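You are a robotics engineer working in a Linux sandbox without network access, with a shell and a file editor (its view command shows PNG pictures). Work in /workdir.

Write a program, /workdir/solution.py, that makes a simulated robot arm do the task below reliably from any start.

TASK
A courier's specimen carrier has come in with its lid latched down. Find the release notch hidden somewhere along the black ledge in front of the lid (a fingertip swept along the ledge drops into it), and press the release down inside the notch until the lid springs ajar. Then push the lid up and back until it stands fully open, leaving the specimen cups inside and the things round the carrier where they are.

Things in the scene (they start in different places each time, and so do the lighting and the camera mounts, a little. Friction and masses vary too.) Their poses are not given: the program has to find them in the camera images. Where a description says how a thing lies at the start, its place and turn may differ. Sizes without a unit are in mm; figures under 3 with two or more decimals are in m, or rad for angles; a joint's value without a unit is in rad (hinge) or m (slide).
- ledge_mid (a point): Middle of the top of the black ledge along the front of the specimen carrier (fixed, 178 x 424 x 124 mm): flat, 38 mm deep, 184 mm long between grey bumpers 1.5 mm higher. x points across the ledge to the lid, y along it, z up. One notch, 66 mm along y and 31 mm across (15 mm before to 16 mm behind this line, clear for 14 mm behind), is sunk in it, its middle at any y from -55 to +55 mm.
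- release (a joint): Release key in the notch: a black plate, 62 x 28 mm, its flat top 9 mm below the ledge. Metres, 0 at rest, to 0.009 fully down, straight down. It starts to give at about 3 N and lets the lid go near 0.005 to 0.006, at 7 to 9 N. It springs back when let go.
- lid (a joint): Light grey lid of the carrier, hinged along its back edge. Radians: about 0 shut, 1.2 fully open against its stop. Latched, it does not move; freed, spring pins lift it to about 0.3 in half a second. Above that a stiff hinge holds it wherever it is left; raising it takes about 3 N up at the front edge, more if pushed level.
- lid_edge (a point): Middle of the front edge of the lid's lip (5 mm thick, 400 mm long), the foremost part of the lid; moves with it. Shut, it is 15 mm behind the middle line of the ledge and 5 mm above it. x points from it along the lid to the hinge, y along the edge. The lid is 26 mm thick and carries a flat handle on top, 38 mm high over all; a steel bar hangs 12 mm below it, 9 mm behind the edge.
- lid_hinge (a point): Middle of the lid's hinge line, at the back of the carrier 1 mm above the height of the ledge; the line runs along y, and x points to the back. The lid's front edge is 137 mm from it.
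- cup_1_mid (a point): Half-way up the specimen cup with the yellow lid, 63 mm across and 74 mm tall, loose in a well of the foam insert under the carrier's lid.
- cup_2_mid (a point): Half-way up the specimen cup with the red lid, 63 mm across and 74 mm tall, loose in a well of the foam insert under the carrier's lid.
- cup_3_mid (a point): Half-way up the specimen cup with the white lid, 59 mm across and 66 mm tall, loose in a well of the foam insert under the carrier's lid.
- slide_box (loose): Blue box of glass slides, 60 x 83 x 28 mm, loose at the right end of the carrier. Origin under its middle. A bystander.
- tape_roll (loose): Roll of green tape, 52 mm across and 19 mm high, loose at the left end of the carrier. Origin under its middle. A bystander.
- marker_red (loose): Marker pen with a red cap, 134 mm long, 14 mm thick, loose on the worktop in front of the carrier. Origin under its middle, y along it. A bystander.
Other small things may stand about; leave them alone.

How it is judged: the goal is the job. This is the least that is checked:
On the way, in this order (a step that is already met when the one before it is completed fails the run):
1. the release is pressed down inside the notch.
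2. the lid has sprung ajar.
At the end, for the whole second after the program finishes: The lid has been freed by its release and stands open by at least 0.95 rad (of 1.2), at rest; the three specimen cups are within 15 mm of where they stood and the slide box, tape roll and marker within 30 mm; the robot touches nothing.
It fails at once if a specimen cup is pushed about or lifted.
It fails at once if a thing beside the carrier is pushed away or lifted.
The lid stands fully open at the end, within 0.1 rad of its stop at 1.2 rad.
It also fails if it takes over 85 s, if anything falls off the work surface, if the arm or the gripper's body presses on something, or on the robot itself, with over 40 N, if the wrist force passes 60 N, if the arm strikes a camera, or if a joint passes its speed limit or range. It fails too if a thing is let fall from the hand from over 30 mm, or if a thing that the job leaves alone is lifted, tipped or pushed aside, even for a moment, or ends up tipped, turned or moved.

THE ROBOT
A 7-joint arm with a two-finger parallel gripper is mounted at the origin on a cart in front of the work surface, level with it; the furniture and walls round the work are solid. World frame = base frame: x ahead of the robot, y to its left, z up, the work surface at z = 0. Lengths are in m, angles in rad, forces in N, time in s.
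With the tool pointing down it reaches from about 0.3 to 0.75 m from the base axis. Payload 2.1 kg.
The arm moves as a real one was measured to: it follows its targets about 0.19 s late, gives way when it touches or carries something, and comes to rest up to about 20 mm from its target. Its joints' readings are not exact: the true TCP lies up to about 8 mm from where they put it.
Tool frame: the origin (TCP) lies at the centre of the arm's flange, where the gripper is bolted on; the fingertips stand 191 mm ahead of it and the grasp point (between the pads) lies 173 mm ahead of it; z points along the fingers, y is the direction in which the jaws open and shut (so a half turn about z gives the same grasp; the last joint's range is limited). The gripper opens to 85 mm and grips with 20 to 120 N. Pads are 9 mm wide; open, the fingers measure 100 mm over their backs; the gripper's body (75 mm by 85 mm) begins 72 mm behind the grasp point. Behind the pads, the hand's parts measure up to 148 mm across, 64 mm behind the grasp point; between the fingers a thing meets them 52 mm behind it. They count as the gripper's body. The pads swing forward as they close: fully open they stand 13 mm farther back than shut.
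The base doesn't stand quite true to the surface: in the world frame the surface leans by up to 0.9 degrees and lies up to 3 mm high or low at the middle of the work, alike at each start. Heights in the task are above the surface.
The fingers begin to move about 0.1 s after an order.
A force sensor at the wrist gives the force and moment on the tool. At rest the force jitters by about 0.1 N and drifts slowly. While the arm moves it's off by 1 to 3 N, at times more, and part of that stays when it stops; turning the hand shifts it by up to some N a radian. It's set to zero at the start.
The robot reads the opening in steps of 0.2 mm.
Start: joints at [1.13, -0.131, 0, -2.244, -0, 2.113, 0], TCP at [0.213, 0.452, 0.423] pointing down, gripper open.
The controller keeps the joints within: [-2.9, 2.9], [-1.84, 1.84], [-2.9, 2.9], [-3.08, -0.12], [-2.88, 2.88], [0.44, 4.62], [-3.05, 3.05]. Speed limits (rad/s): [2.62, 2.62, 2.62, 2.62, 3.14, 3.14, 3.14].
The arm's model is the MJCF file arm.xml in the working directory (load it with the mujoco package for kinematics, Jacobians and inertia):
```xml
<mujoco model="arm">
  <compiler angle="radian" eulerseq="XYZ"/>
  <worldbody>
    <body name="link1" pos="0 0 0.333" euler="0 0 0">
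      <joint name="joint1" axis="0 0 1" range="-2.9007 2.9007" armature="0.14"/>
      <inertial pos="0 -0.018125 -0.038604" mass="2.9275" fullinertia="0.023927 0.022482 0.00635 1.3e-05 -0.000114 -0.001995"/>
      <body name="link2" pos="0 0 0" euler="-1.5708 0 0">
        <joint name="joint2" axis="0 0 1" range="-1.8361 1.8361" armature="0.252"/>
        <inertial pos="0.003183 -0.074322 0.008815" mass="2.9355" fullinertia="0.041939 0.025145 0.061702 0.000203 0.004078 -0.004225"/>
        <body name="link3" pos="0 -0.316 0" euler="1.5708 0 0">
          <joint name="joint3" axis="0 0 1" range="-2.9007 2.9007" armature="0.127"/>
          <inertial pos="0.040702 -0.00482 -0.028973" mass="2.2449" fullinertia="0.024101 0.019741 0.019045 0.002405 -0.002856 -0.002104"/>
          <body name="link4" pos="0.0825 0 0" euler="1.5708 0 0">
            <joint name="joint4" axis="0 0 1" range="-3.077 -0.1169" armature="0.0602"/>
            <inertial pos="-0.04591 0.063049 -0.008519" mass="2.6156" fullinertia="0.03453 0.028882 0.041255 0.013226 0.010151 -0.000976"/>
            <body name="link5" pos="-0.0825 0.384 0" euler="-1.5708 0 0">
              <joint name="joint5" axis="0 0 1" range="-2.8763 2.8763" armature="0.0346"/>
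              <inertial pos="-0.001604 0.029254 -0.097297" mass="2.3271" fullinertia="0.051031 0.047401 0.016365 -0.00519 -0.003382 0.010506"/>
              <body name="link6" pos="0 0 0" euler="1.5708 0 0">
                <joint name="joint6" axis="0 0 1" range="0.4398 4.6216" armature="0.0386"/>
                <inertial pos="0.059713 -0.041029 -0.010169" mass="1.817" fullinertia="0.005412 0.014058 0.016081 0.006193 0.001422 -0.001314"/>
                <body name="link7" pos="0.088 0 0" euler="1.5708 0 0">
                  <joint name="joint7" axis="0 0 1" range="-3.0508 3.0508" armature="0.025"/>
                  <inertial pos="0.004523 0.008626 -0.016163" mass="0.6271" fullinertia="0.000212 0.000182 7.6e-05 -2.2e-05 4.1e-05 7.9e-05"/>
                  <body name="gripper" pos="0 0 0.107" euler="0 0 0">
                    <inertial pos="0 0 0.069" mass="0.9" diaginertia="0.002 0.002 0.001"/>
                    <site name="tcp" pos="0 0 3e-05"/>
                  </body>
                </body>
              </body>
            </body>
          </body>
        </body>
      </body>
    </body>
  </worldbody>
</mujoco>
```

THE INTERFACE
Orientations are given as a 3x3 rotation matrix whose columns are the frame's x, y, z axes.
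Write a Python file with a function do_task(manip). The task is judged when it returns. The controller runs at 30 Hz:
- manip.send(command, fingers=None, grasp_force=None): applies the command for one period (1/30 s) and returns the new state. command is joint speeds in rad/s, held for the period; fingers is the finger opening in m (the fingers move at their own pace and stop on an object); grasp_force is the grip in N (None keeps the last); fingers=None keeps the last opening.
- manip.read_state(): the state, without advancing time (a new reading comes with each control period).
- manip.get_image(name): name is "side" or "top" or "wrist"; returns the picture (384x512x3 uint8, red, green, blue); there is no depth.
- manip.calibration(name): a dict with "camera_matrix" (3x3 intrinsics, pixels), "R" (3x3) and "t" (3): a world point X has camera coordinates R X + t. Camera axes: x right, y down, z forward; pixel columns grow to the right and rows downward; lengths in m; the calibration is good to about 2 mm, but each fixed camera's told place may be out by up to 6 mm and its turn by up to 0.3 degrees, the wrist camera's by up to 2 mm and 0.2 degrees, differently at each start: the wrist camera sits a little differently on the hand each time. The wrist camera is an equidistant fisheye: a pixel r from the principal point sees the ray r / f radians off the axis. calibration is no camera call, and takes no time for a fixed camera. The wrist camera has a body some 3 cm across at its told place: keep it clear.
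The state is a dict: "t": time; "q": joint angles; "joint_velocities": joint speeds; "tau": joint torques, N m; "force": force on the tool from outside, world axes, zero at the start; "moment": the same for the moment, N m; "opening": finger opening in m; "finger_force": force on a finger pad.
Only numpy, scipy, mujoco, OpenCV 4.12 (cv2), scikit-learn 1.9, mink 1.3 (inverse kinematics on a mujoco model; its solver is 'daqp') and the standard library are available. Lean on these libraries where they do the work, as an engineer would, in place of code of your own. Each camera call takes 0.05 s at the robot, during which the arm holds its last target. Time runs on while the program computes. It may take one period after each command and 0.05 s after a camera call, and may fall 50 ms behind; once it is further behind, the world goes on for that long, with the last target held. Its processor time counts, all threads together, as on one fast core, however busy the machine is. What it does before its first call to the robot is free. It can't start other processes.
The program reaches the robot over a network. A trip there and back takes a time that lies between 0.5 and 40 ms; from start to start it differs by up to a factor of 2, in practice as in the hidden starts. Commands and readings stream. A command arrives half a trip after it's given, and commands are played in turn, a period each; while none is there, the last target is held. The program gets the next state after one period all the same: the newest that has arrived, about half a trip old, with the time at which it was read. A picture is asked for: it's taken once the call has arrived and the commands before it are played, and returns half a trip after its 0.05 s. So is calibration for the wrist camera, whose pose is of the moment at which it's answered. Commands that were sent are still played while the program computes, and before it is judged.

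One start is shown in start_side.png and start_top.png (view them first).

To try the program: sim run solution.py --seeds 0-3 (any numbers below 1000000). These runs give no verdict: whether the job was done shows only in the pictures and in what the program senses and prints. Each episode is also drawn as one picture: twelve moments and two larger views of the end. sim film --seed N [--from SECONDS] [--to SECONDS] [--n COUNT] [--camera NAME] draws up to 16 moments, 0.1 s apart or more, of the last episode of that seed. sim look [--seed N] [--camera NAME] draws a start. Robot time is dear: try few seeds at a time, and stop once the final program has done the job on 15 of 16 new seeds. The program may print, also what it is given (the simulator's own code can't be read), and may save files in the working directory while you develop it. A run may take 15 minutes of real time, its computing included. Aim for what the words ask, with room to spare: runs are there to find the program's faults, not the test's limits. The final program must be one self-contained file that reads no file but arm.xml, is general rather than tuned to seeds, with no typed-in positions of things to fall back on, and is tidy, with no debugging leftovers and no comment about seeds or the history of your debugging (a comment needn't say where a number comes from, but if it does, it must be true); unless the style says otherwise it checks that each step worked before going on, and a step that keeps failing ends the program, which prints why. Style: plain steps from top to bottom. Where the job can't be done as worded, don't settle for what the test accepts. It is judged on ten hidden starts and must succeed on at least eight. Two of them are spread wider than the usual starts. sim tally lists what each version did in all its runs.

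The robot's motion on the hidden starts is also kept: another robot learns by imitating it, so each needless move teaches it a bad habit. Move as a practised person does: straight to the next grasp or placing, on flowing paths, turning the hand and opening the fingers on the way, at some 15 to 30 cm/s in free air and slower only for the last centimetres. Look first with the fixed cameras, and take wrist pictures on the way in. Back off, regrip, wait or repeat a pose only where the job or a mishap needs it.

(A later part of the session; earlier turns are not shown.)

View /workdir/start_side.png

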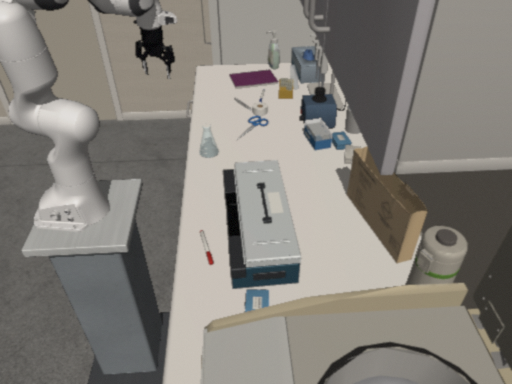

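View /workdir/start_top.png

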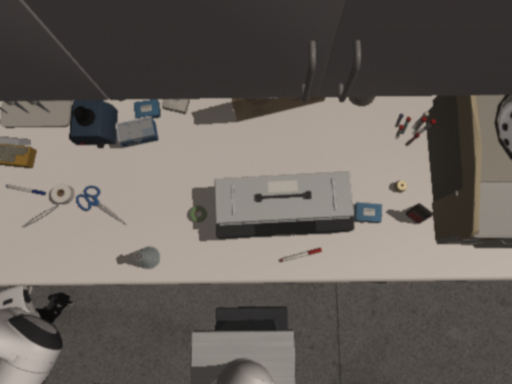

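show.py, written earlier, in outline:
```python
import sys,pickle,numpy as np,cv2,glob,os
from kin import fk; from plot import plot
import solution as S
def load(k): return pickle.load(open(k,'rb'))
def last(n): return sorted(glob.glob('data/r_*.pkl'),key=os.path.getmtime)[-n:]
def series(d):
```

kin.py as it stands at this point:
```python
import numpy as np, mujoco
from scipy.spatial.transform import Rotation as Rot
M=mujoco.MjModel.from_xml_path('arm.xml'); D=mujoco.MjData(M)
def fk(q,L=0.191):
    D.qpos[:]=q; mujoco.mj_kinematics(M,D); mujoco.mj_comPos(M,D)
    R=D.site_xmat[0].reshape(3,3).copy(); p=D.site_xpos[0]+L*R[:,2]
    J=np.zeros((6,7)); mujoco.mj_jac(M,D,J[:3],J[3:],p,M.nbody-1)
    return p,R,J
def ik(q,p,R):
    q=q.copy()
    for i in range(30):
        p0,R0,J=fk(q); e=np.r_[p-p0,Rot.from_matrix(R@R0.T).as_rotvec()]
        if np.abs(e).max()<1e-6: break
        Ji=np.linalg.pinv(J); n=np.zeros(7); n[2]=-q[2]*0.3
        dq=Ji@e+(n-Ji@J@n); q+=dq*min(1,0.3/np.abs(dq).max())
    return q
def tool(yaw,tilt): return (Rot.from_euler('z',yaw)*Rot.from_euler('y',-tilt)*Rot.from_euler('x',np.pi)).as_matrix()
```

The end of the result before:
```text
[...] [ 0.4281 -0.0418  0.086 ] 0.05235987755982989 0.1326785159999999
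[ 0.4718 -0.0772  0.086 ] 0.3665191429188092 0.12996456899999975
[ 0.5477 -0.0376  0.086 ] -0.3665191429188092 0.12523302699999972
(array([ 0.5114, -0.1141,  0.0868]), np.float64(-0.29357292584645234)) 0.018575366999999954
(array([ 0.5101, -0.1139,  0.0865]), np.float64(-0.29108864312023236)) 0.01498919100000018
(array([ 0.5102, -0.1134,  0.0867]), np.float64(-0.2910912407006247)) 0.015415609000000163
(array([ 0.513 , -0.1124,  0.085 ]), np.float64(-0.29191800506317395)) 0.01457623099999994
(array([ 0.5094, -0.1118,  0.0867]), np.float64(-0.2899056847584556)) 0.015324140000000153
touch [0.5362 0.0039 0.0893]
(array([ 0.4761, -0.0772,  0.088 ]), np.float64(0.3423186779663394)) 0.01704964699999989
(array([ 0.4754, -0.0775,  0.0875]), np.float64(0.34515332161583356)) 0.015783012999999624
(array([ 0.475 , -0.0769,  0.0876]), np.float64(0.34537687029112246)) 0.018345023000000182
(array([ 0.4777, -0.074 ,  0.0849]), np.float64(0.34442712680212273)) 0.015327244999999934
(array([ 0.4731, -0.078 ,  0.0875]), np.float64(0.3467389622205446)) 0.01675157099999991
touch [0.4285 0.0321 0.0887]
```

```bash
cd /workdir; cat solution.py rec_tail.py > dev.py; sim run dev.py --seeds 0,6; python show.py 2
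```

View /workdir/pics/pl.png

View /workdir/pics/w.png

```text
seed 0: ran (11.72 s, 0.1 s of it while the program computed)
  peaks (forces smoothed over 0.04 s; joint_speed as a share of its limit): {'wrist_N': 21.47, 'joint_speed': 0.29}
  printed:
    level -0.008096098052147616
    True
    saved 51_-11_18361 [ 0.511  -0.1126  0.087  -0.2943]
seed 6: ran (13.02 s, 0.09 s of it while the program computed)
  peaks (forces smoothed over 0.04 s; joint_speed as a share of its limit): {'wrist_N': 17.25, 'joint_speed': 0.3}
  printed:
    level -0.00918405879619967
    False
    saved 47_-7_18364 [ 0.4756 -0.0761  0.0882  0.3475]
seed 0 drawn, picture: /workdir/pics/film_12_0.png
seed 6 drawn, picture: /workdir/pics/film_12_6.png
2 run
data/r_51_-11_18361.pkl [('approach', np.float64(0.22)), ('touch_down', np.float64(3.18)), ('press', np.float64(5.08)), ('push_lid_open', np.float64(6.19)), ('open_carrier', np.float64(8.89))] [(0.017, 0.092), (3.058, 3.142), (6.075, 6.158), (9.925, 10.0), (10.167, 10.25), (10.25, 10.333), (10.333, 10.408)]
data/r_47_-7_18364.pkl [('approach', np.float64(0.22)), ('touch_down', np.float64(2.97)), ('press', np.float64(5.03)), ('push_lid_open', np.float64(5.92)), ('open_carrier', np.float64(10.18))] [(0.017, 0.092), (2.85, 2.933), (5.8, 5.883), (11.217, 11.3), (11.467, 11.542), (11.542, 11.625), (11.625, 11.708)]
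```

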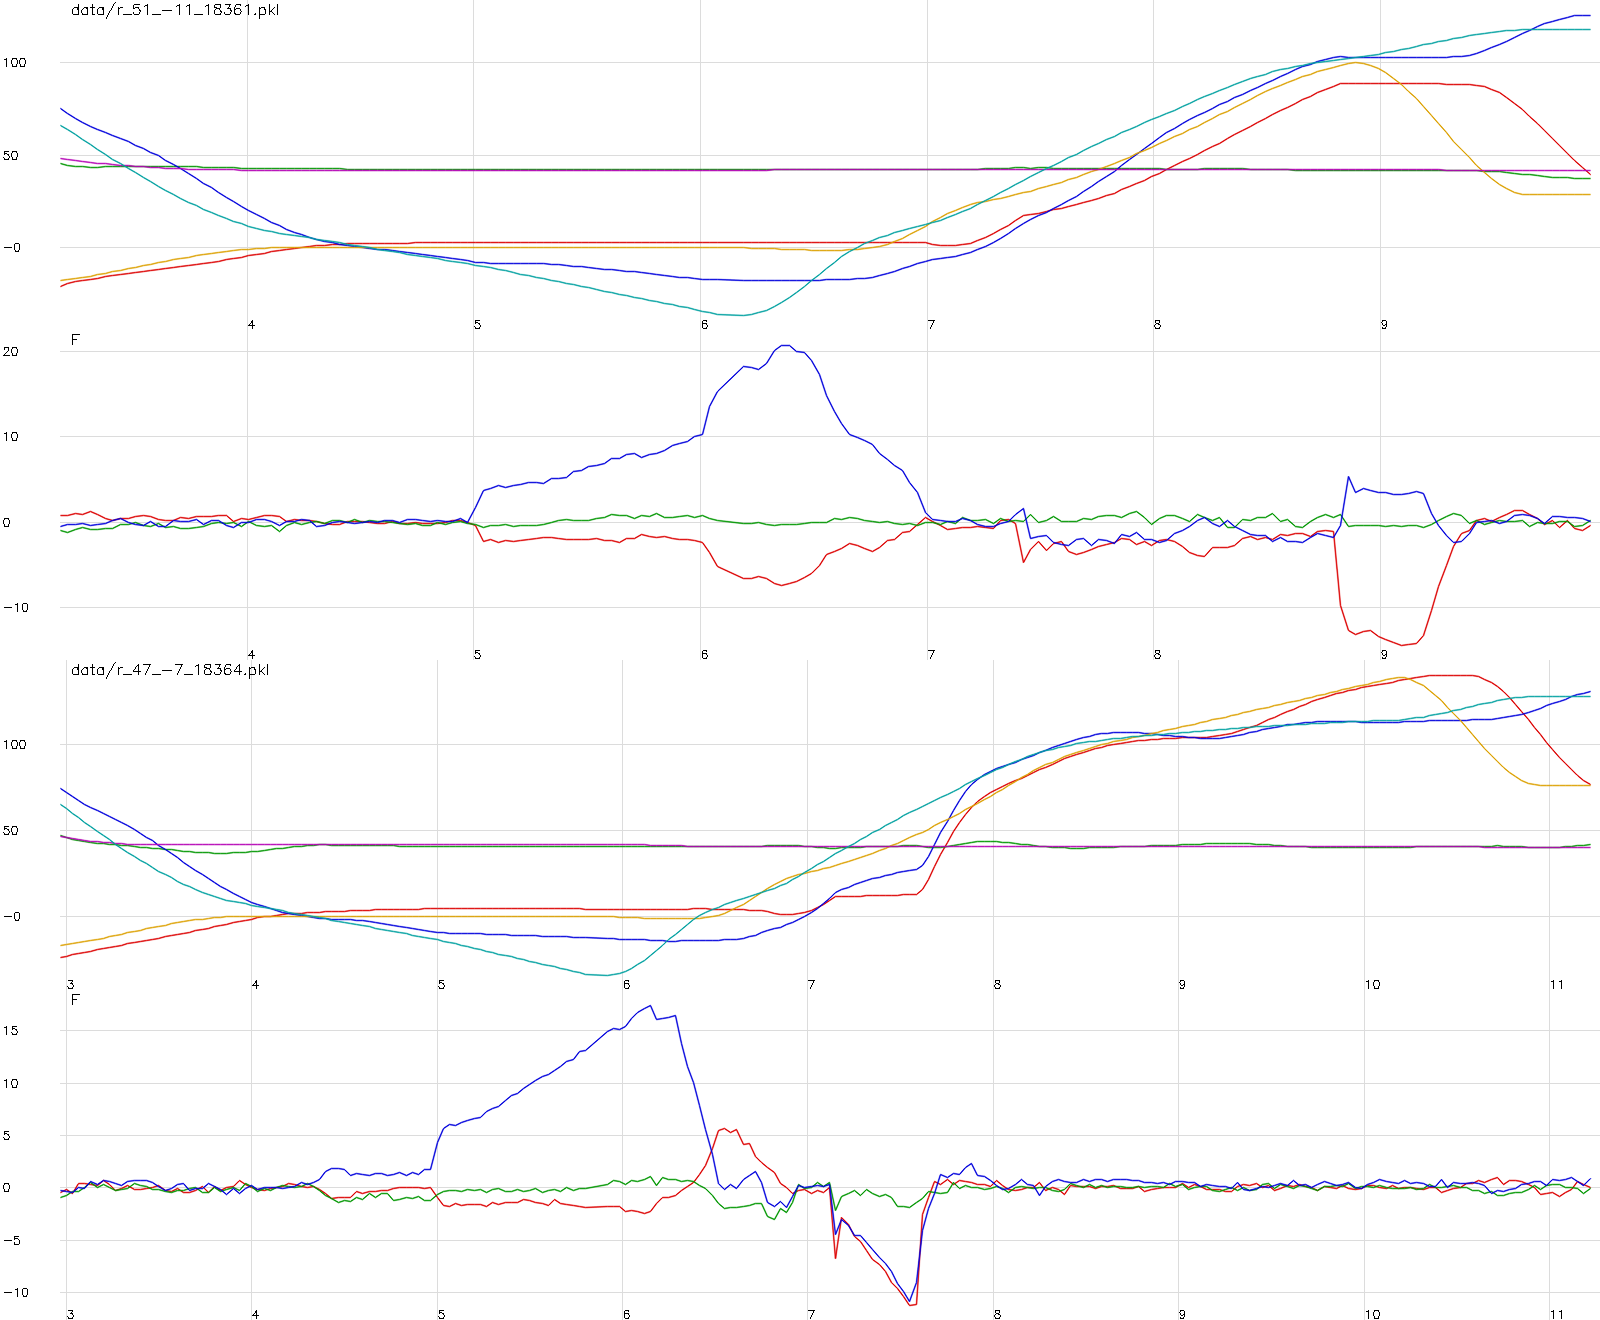

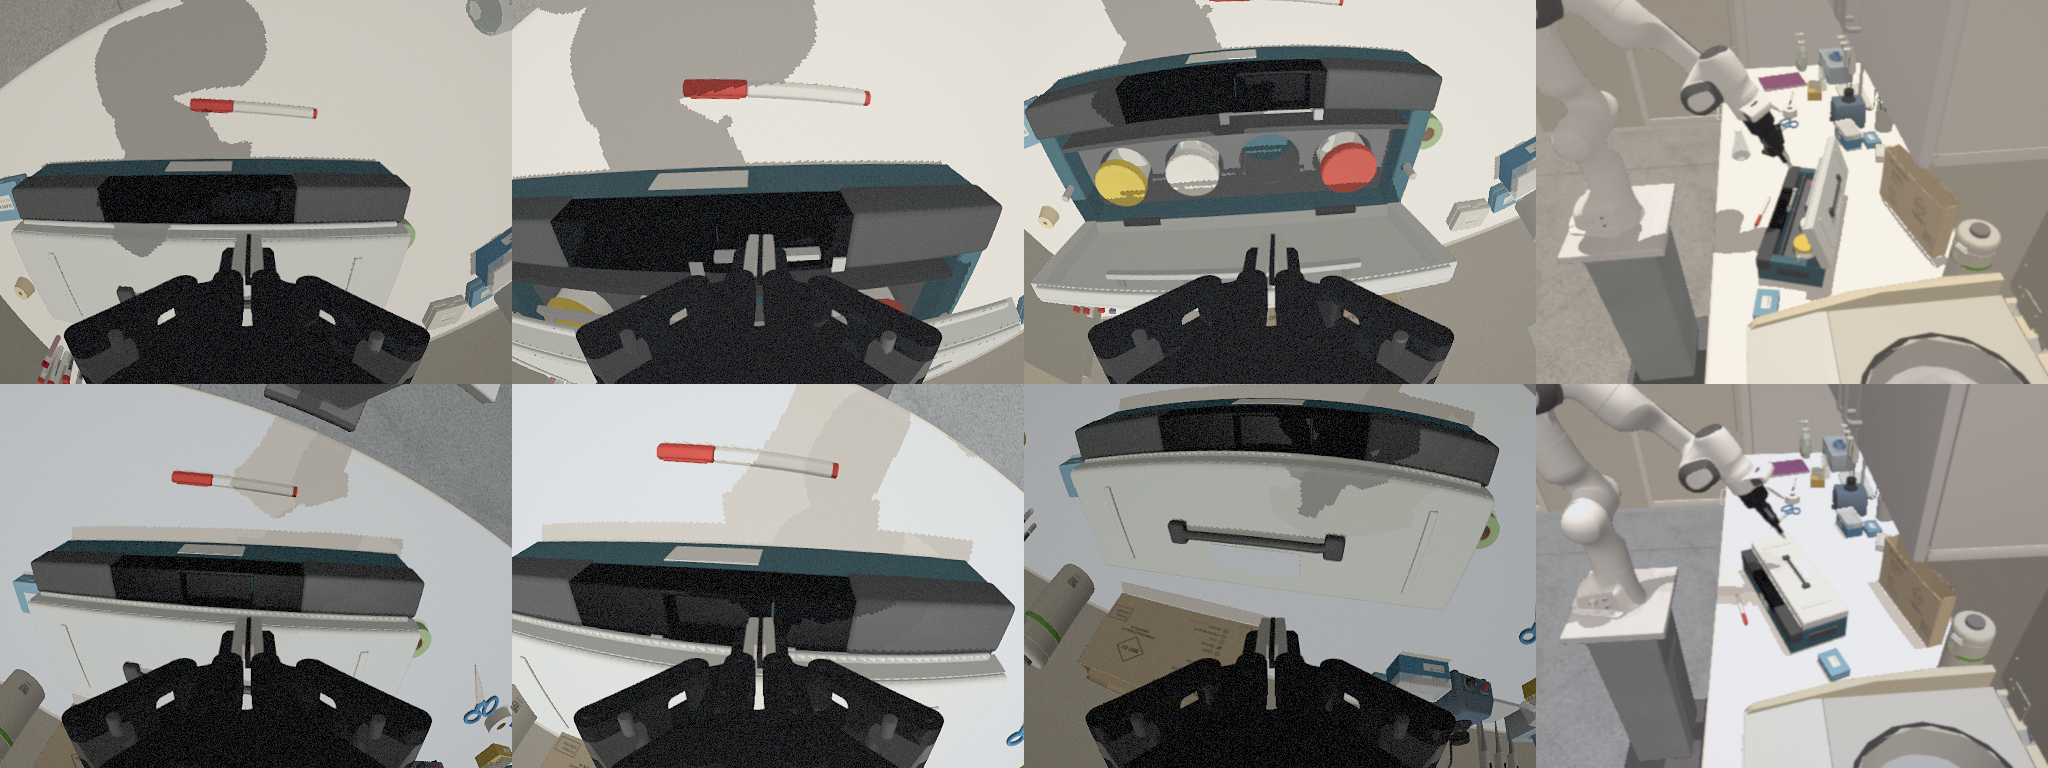

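```bash
cd /workdir; cat > ang.py <<'E'
from show import *
def overlay(d,p,angs=(1.1,1.2),sc=2):
    v=view(d,p); fr=S.Frame(*d['frame']); im=cv2.resize(p['img'],None,fx=sc,fy=sc,interpolation=cv2.INTER_CUBIC)
    for a,col in zip(angs,[(255,0,0),(0,200,0)]):
        for pt,ys in (((0.137,0.004),np.r_[np.linspace(-.2,-.1,6),np.linspace(.1,.2,6)]),):
            for y in ys:
                uv=(v.pixels(fr.to_world(S.lid_point(pt,a)+[0,y,0]))+.5)*sc-.5
                cv2.circle(im,tuple(np.round(uv).astype(int)),2,col,-1)
    return im
if __name__=='__main__':
    d=load(last(2)[0])
    cv2.imwrite('pics/o.png',np.vstack([np.hstack([overlay(d,d['pics'][-1]),overlay(d,d['pics'][2],(0.2,0.3))]),np.hstack([overlay(d,d['pics'][-2]),overlay(d,d['pics'][-3])])])[...,::-1])
E
python ang.py; sim film --seed 0 --from 6 --to 10 --n 12 --camera wrist
```

View /workdir/pics/o.png

```text
picture: /workdir/pics/part_1_0.png
```

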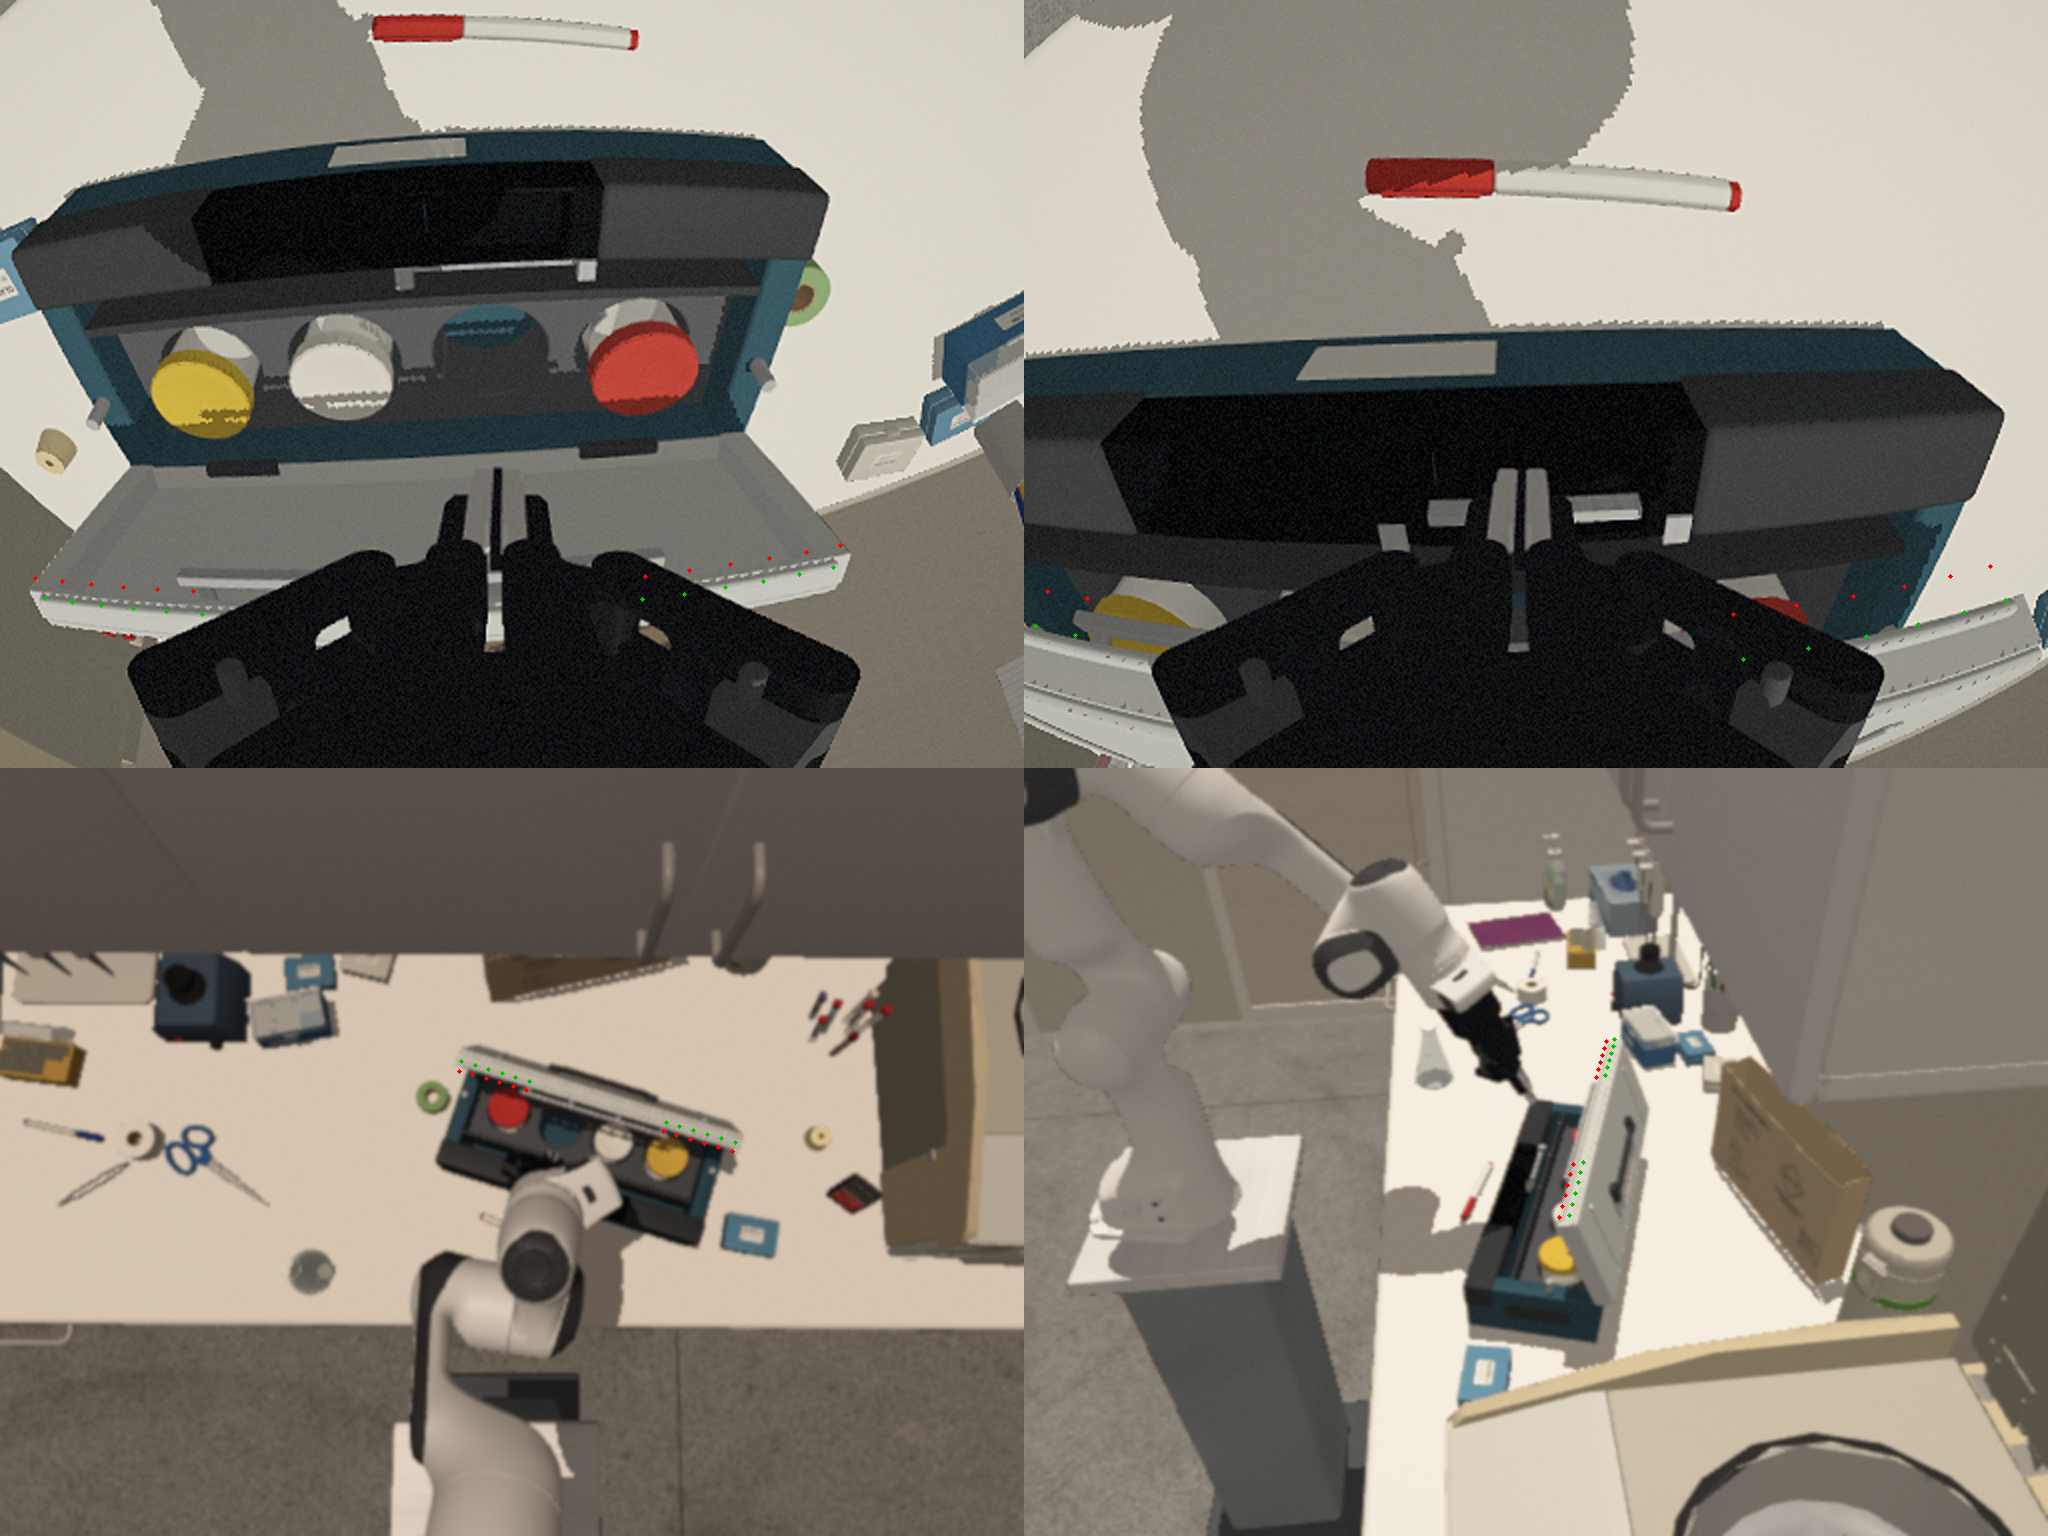

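View /workdir/pics/part_1_0.png

```bash
cd /workdir; sim film --seed 0 --from 7.4 --to 9.0 --n 4 --camera side; python - <<'E'
from show import *
from kin import *
d=load(last(2)[0]); t,P,C,F,T,ph=series(d)
np.set_printoptions(precision=1,suppress=True)
for i in range(len(t)):
    if 7.2<t[i]<9.3 and i%2:
        R=fk(d['log'][i]['st']['q'])[1]; z=R[:,2]@S.Frame(*d['frame']).R
        print(round(t[i],2),P[i],C[i],F[i],T[i],np.degrees([np.arctan2(z[0],-z[2]),np.arctan2(z[1],-z[2])]),d['log'][i]['st']['opening'])
d=load(last(2)[1]); print([round(l['st']['opening'],4) for l in d['log'][100:200:4]])
E
```

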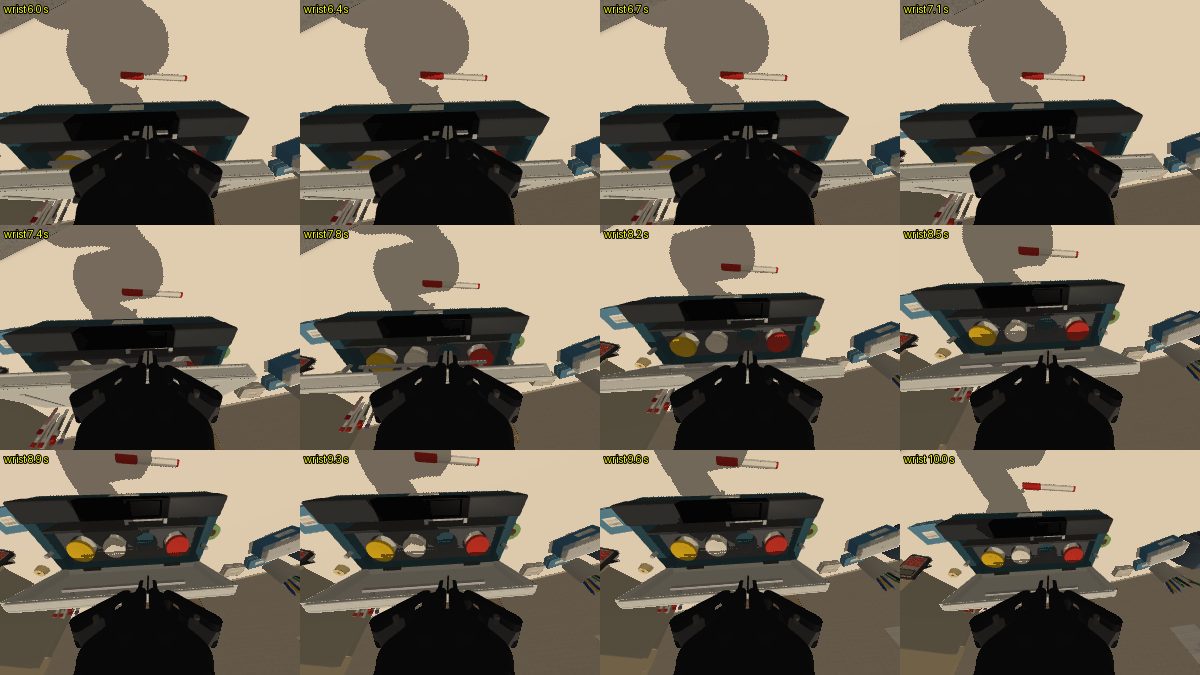

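```text
picture: /workdir/pics/part_2_0.png
7.22 [ 3.9 42.6 -1. ] [24.4 42.5 23.4] [-0.5  0.2 -0.2] [-7.8 -2.7 -1.2] [12.5  2. ] 0.0
7.29 [ 7.7 42.9  2.9] [25.9 42.5 27.8] [-0.7 -0.1 -0.4] [-6.1 -2.7  0.9] [12.5  2. ] 0.0
7.36 [12.3 43.1  7.7] [27.7 42.5 32.1] [0.3 0.1 0.1] [-4.4 -2.7  2.9] [12.5  2. ] 0.0
7.42 [17.6 43.3 13.4] [29.7 42.5 36.4] [-4.7  0.1  1.6] [-3.  -2.8  4.7] [12.8  2. ] -0.0
7.49 [18.7 43.2 17.2] [31.8 42.5 40.6] [-2.2 -0.1 -1.6] [-1.9 -2.9  6.4] [12.7  2. ] 0.0
7.56 [20.6 43.1 21.3] [34.2 42.5 44.7] [-2.4  0.7 -2.3] [-0.9 -3.   8.1] [13.1  2. ] 0.0
7.62 [22.5 43.1 25.7] [36.8 42.5 48.7] [-3.4  0.1 -2.7] [ 0.2 -3.1  9.8] [13.6  2.1] 0.0
7.69 [24.3 43.1 30.4] [39.6 42.5 52.7] [-3.6  0.4 -1.9] [ 1.3 -3.2 11.4] [14.1  2.2] 0.0
7.76 [26.7 43.1 35.7] [42.5 42.5 56.5] [-2.8  0.6 -2. ] [ 2.5 -3.3 13. ] [14.6  2.3] 0.0
7.82 [29.6 43.  41.5] [45.7 42.5 60.3] [-2.3  0.9 -2.5] [ 3.6 -3.3 14.4] [15.2  2.4] 0.0
7.89 [33.  43.  47.6] [49.  42.5 64. ] [-2.   1.1 -1.7] [ 4.7 -3.4 15. ] [15.9  2.4] 0.0
7.96 [36.6 42.8 53.7] [52.5 42.5 67.5] [-2.3  0.6 -2. ] [ 5.7 -3.5 15. ] [16.5  2.5] 0.0
8.02 [40.3 42.7 59.5] [56.2 42.5 70.9] [-2.1  0.5 -2.3] [ 6.6 -3.5 15. ] [17.2  2.6] 0.0
8.09 [44.3 42.6 64.7] [60.  42.5 74.5] [-2.3  0.9 -1.3] [ 7.5 -3.5 15. ] [17.9  2.7] 0.0
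8.16 [48.6 42.6 69.3] [63.8 42.5 78.1] [-3.5  0.1 -0.5] [ 8.3 -3.5 15. ] [18.7  2.8] 0.0
8.22 [52.6 42.6 73.3] [67.8 42.5 81.7] [-4.   0.5  0.5] [ 9.  -3.6 15. ] [19.4  2.9] 0.0
8.29 [56.7 42.6 77.2] [71.8 42.5 85.1] [-2.9  0.6 -0.5] [ 9.7 -3.6 14.9] [20.2  3. ] 0.0
8.36 [61.1 42.6 81.1] [76.  42.5 88.3] [-2.7 -0.6 -0.5] [10.3 -3.6 14.7] [21.1  3.1] 0.0
8.43 [65.6 42.6 85. ] [80.4 42.5 91.3] [-1.7  0.2 -1.4] [10.9 -3.6 14.6] [21.9  3.3] 0.0
8.49 [69.9 42.4 88.8] [84.4 42.5 94. ] [-1.8  0.6 -1.5] [11.4 -3.6 14.4] [22.8  3.4] 0.0
8.56 [74.1 42.2 92.6] [88.  42.5 96.1] [-1.5  0.1 -1.8] [11.9 -3.6 14.1] [23.6  3.5] 0.0
8.62 [78.1 42.  96.2] [91.1 42.5 97.9] [-1.3 -0.4 -2.2] [12.5 -3.6 13.7] [24.4  3.6] 0.0
8.69 [81.9 41.8 99.4] [93.9 42.5 99.5] [-1.7  0.2 -1.7] [13.2 -3.5 13.1] [25.1  3.7] 0.0
8.76 [ 85.6  41.7 101.8] [ 96.4  42.5 100.7] [-0.9  0.9 -1.6] [13.8 -3.4 12.4] [25.7  3.7] 0.0
8.82 [ 88.6  41.7 103.2] [ 98.6  42.5 101.8] [-9.7  1.  -0.3] [14.5 -3.2 11.6] [26.2  3.8] 0.0
8.89 [ 88.7  41.7 103. ] [100.1  42.5 102.7] [-13.1  -0.4   3.4] [15.3 -3.1 10.9] [26.2  3.8] 0.0
8.96 [ 88.7  41.7 103. ] [ 98.8  42.5 104. ] [-12.6  -0.3   3.7] [16.6 -3.  10.4] [26.2  3.8] 0.0
9.02 [ 88.8  41.8 103.1] [ 94.7  42.4 105.4] [-13.7  -0.5   3.5] [16.7 -3.3 10.1] [26.2  3.8] 0.0
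9.09 [ 88.8  41.8 103.1] [ 88.4  42.3 107.1] [-14.3  -0.5   3.2] [16.8 -3.7 10. ] [26.2  3.8] 0.0
9.16 [ 88.8  41.8 103.1] [ 80.6  42.3 108.8] [-14.1  -0.4   3.6] [16.9 -4.  10.1] [26.2  3.8] 0.0
9.22 [ 88.7  41.7 103.1] [ 71.7  42.2 110.6] [-10.3  -0.2   1. ] [16.9 -4.1 10.3] [26.4  3.8] 0.0
9.29 [ 88.5  41.7 103.2] [ 62.4  42.1 112.3] [-5.   0.6 -1.6] [16.9 -4.1 10.5] [26.7  3.9] 0.0
[0.0, 0.0, 0.0, 0.0, 0.0, 0.0, -0.0, -0.0, -0.0, -0.0, -0.0, -0.0, -0.0, -0.0, -0.0, -0.0, -0.0, -0.0, -0.0, -0.0, -0.0, -0.0, -0.0, -0.0, -0.0]
```

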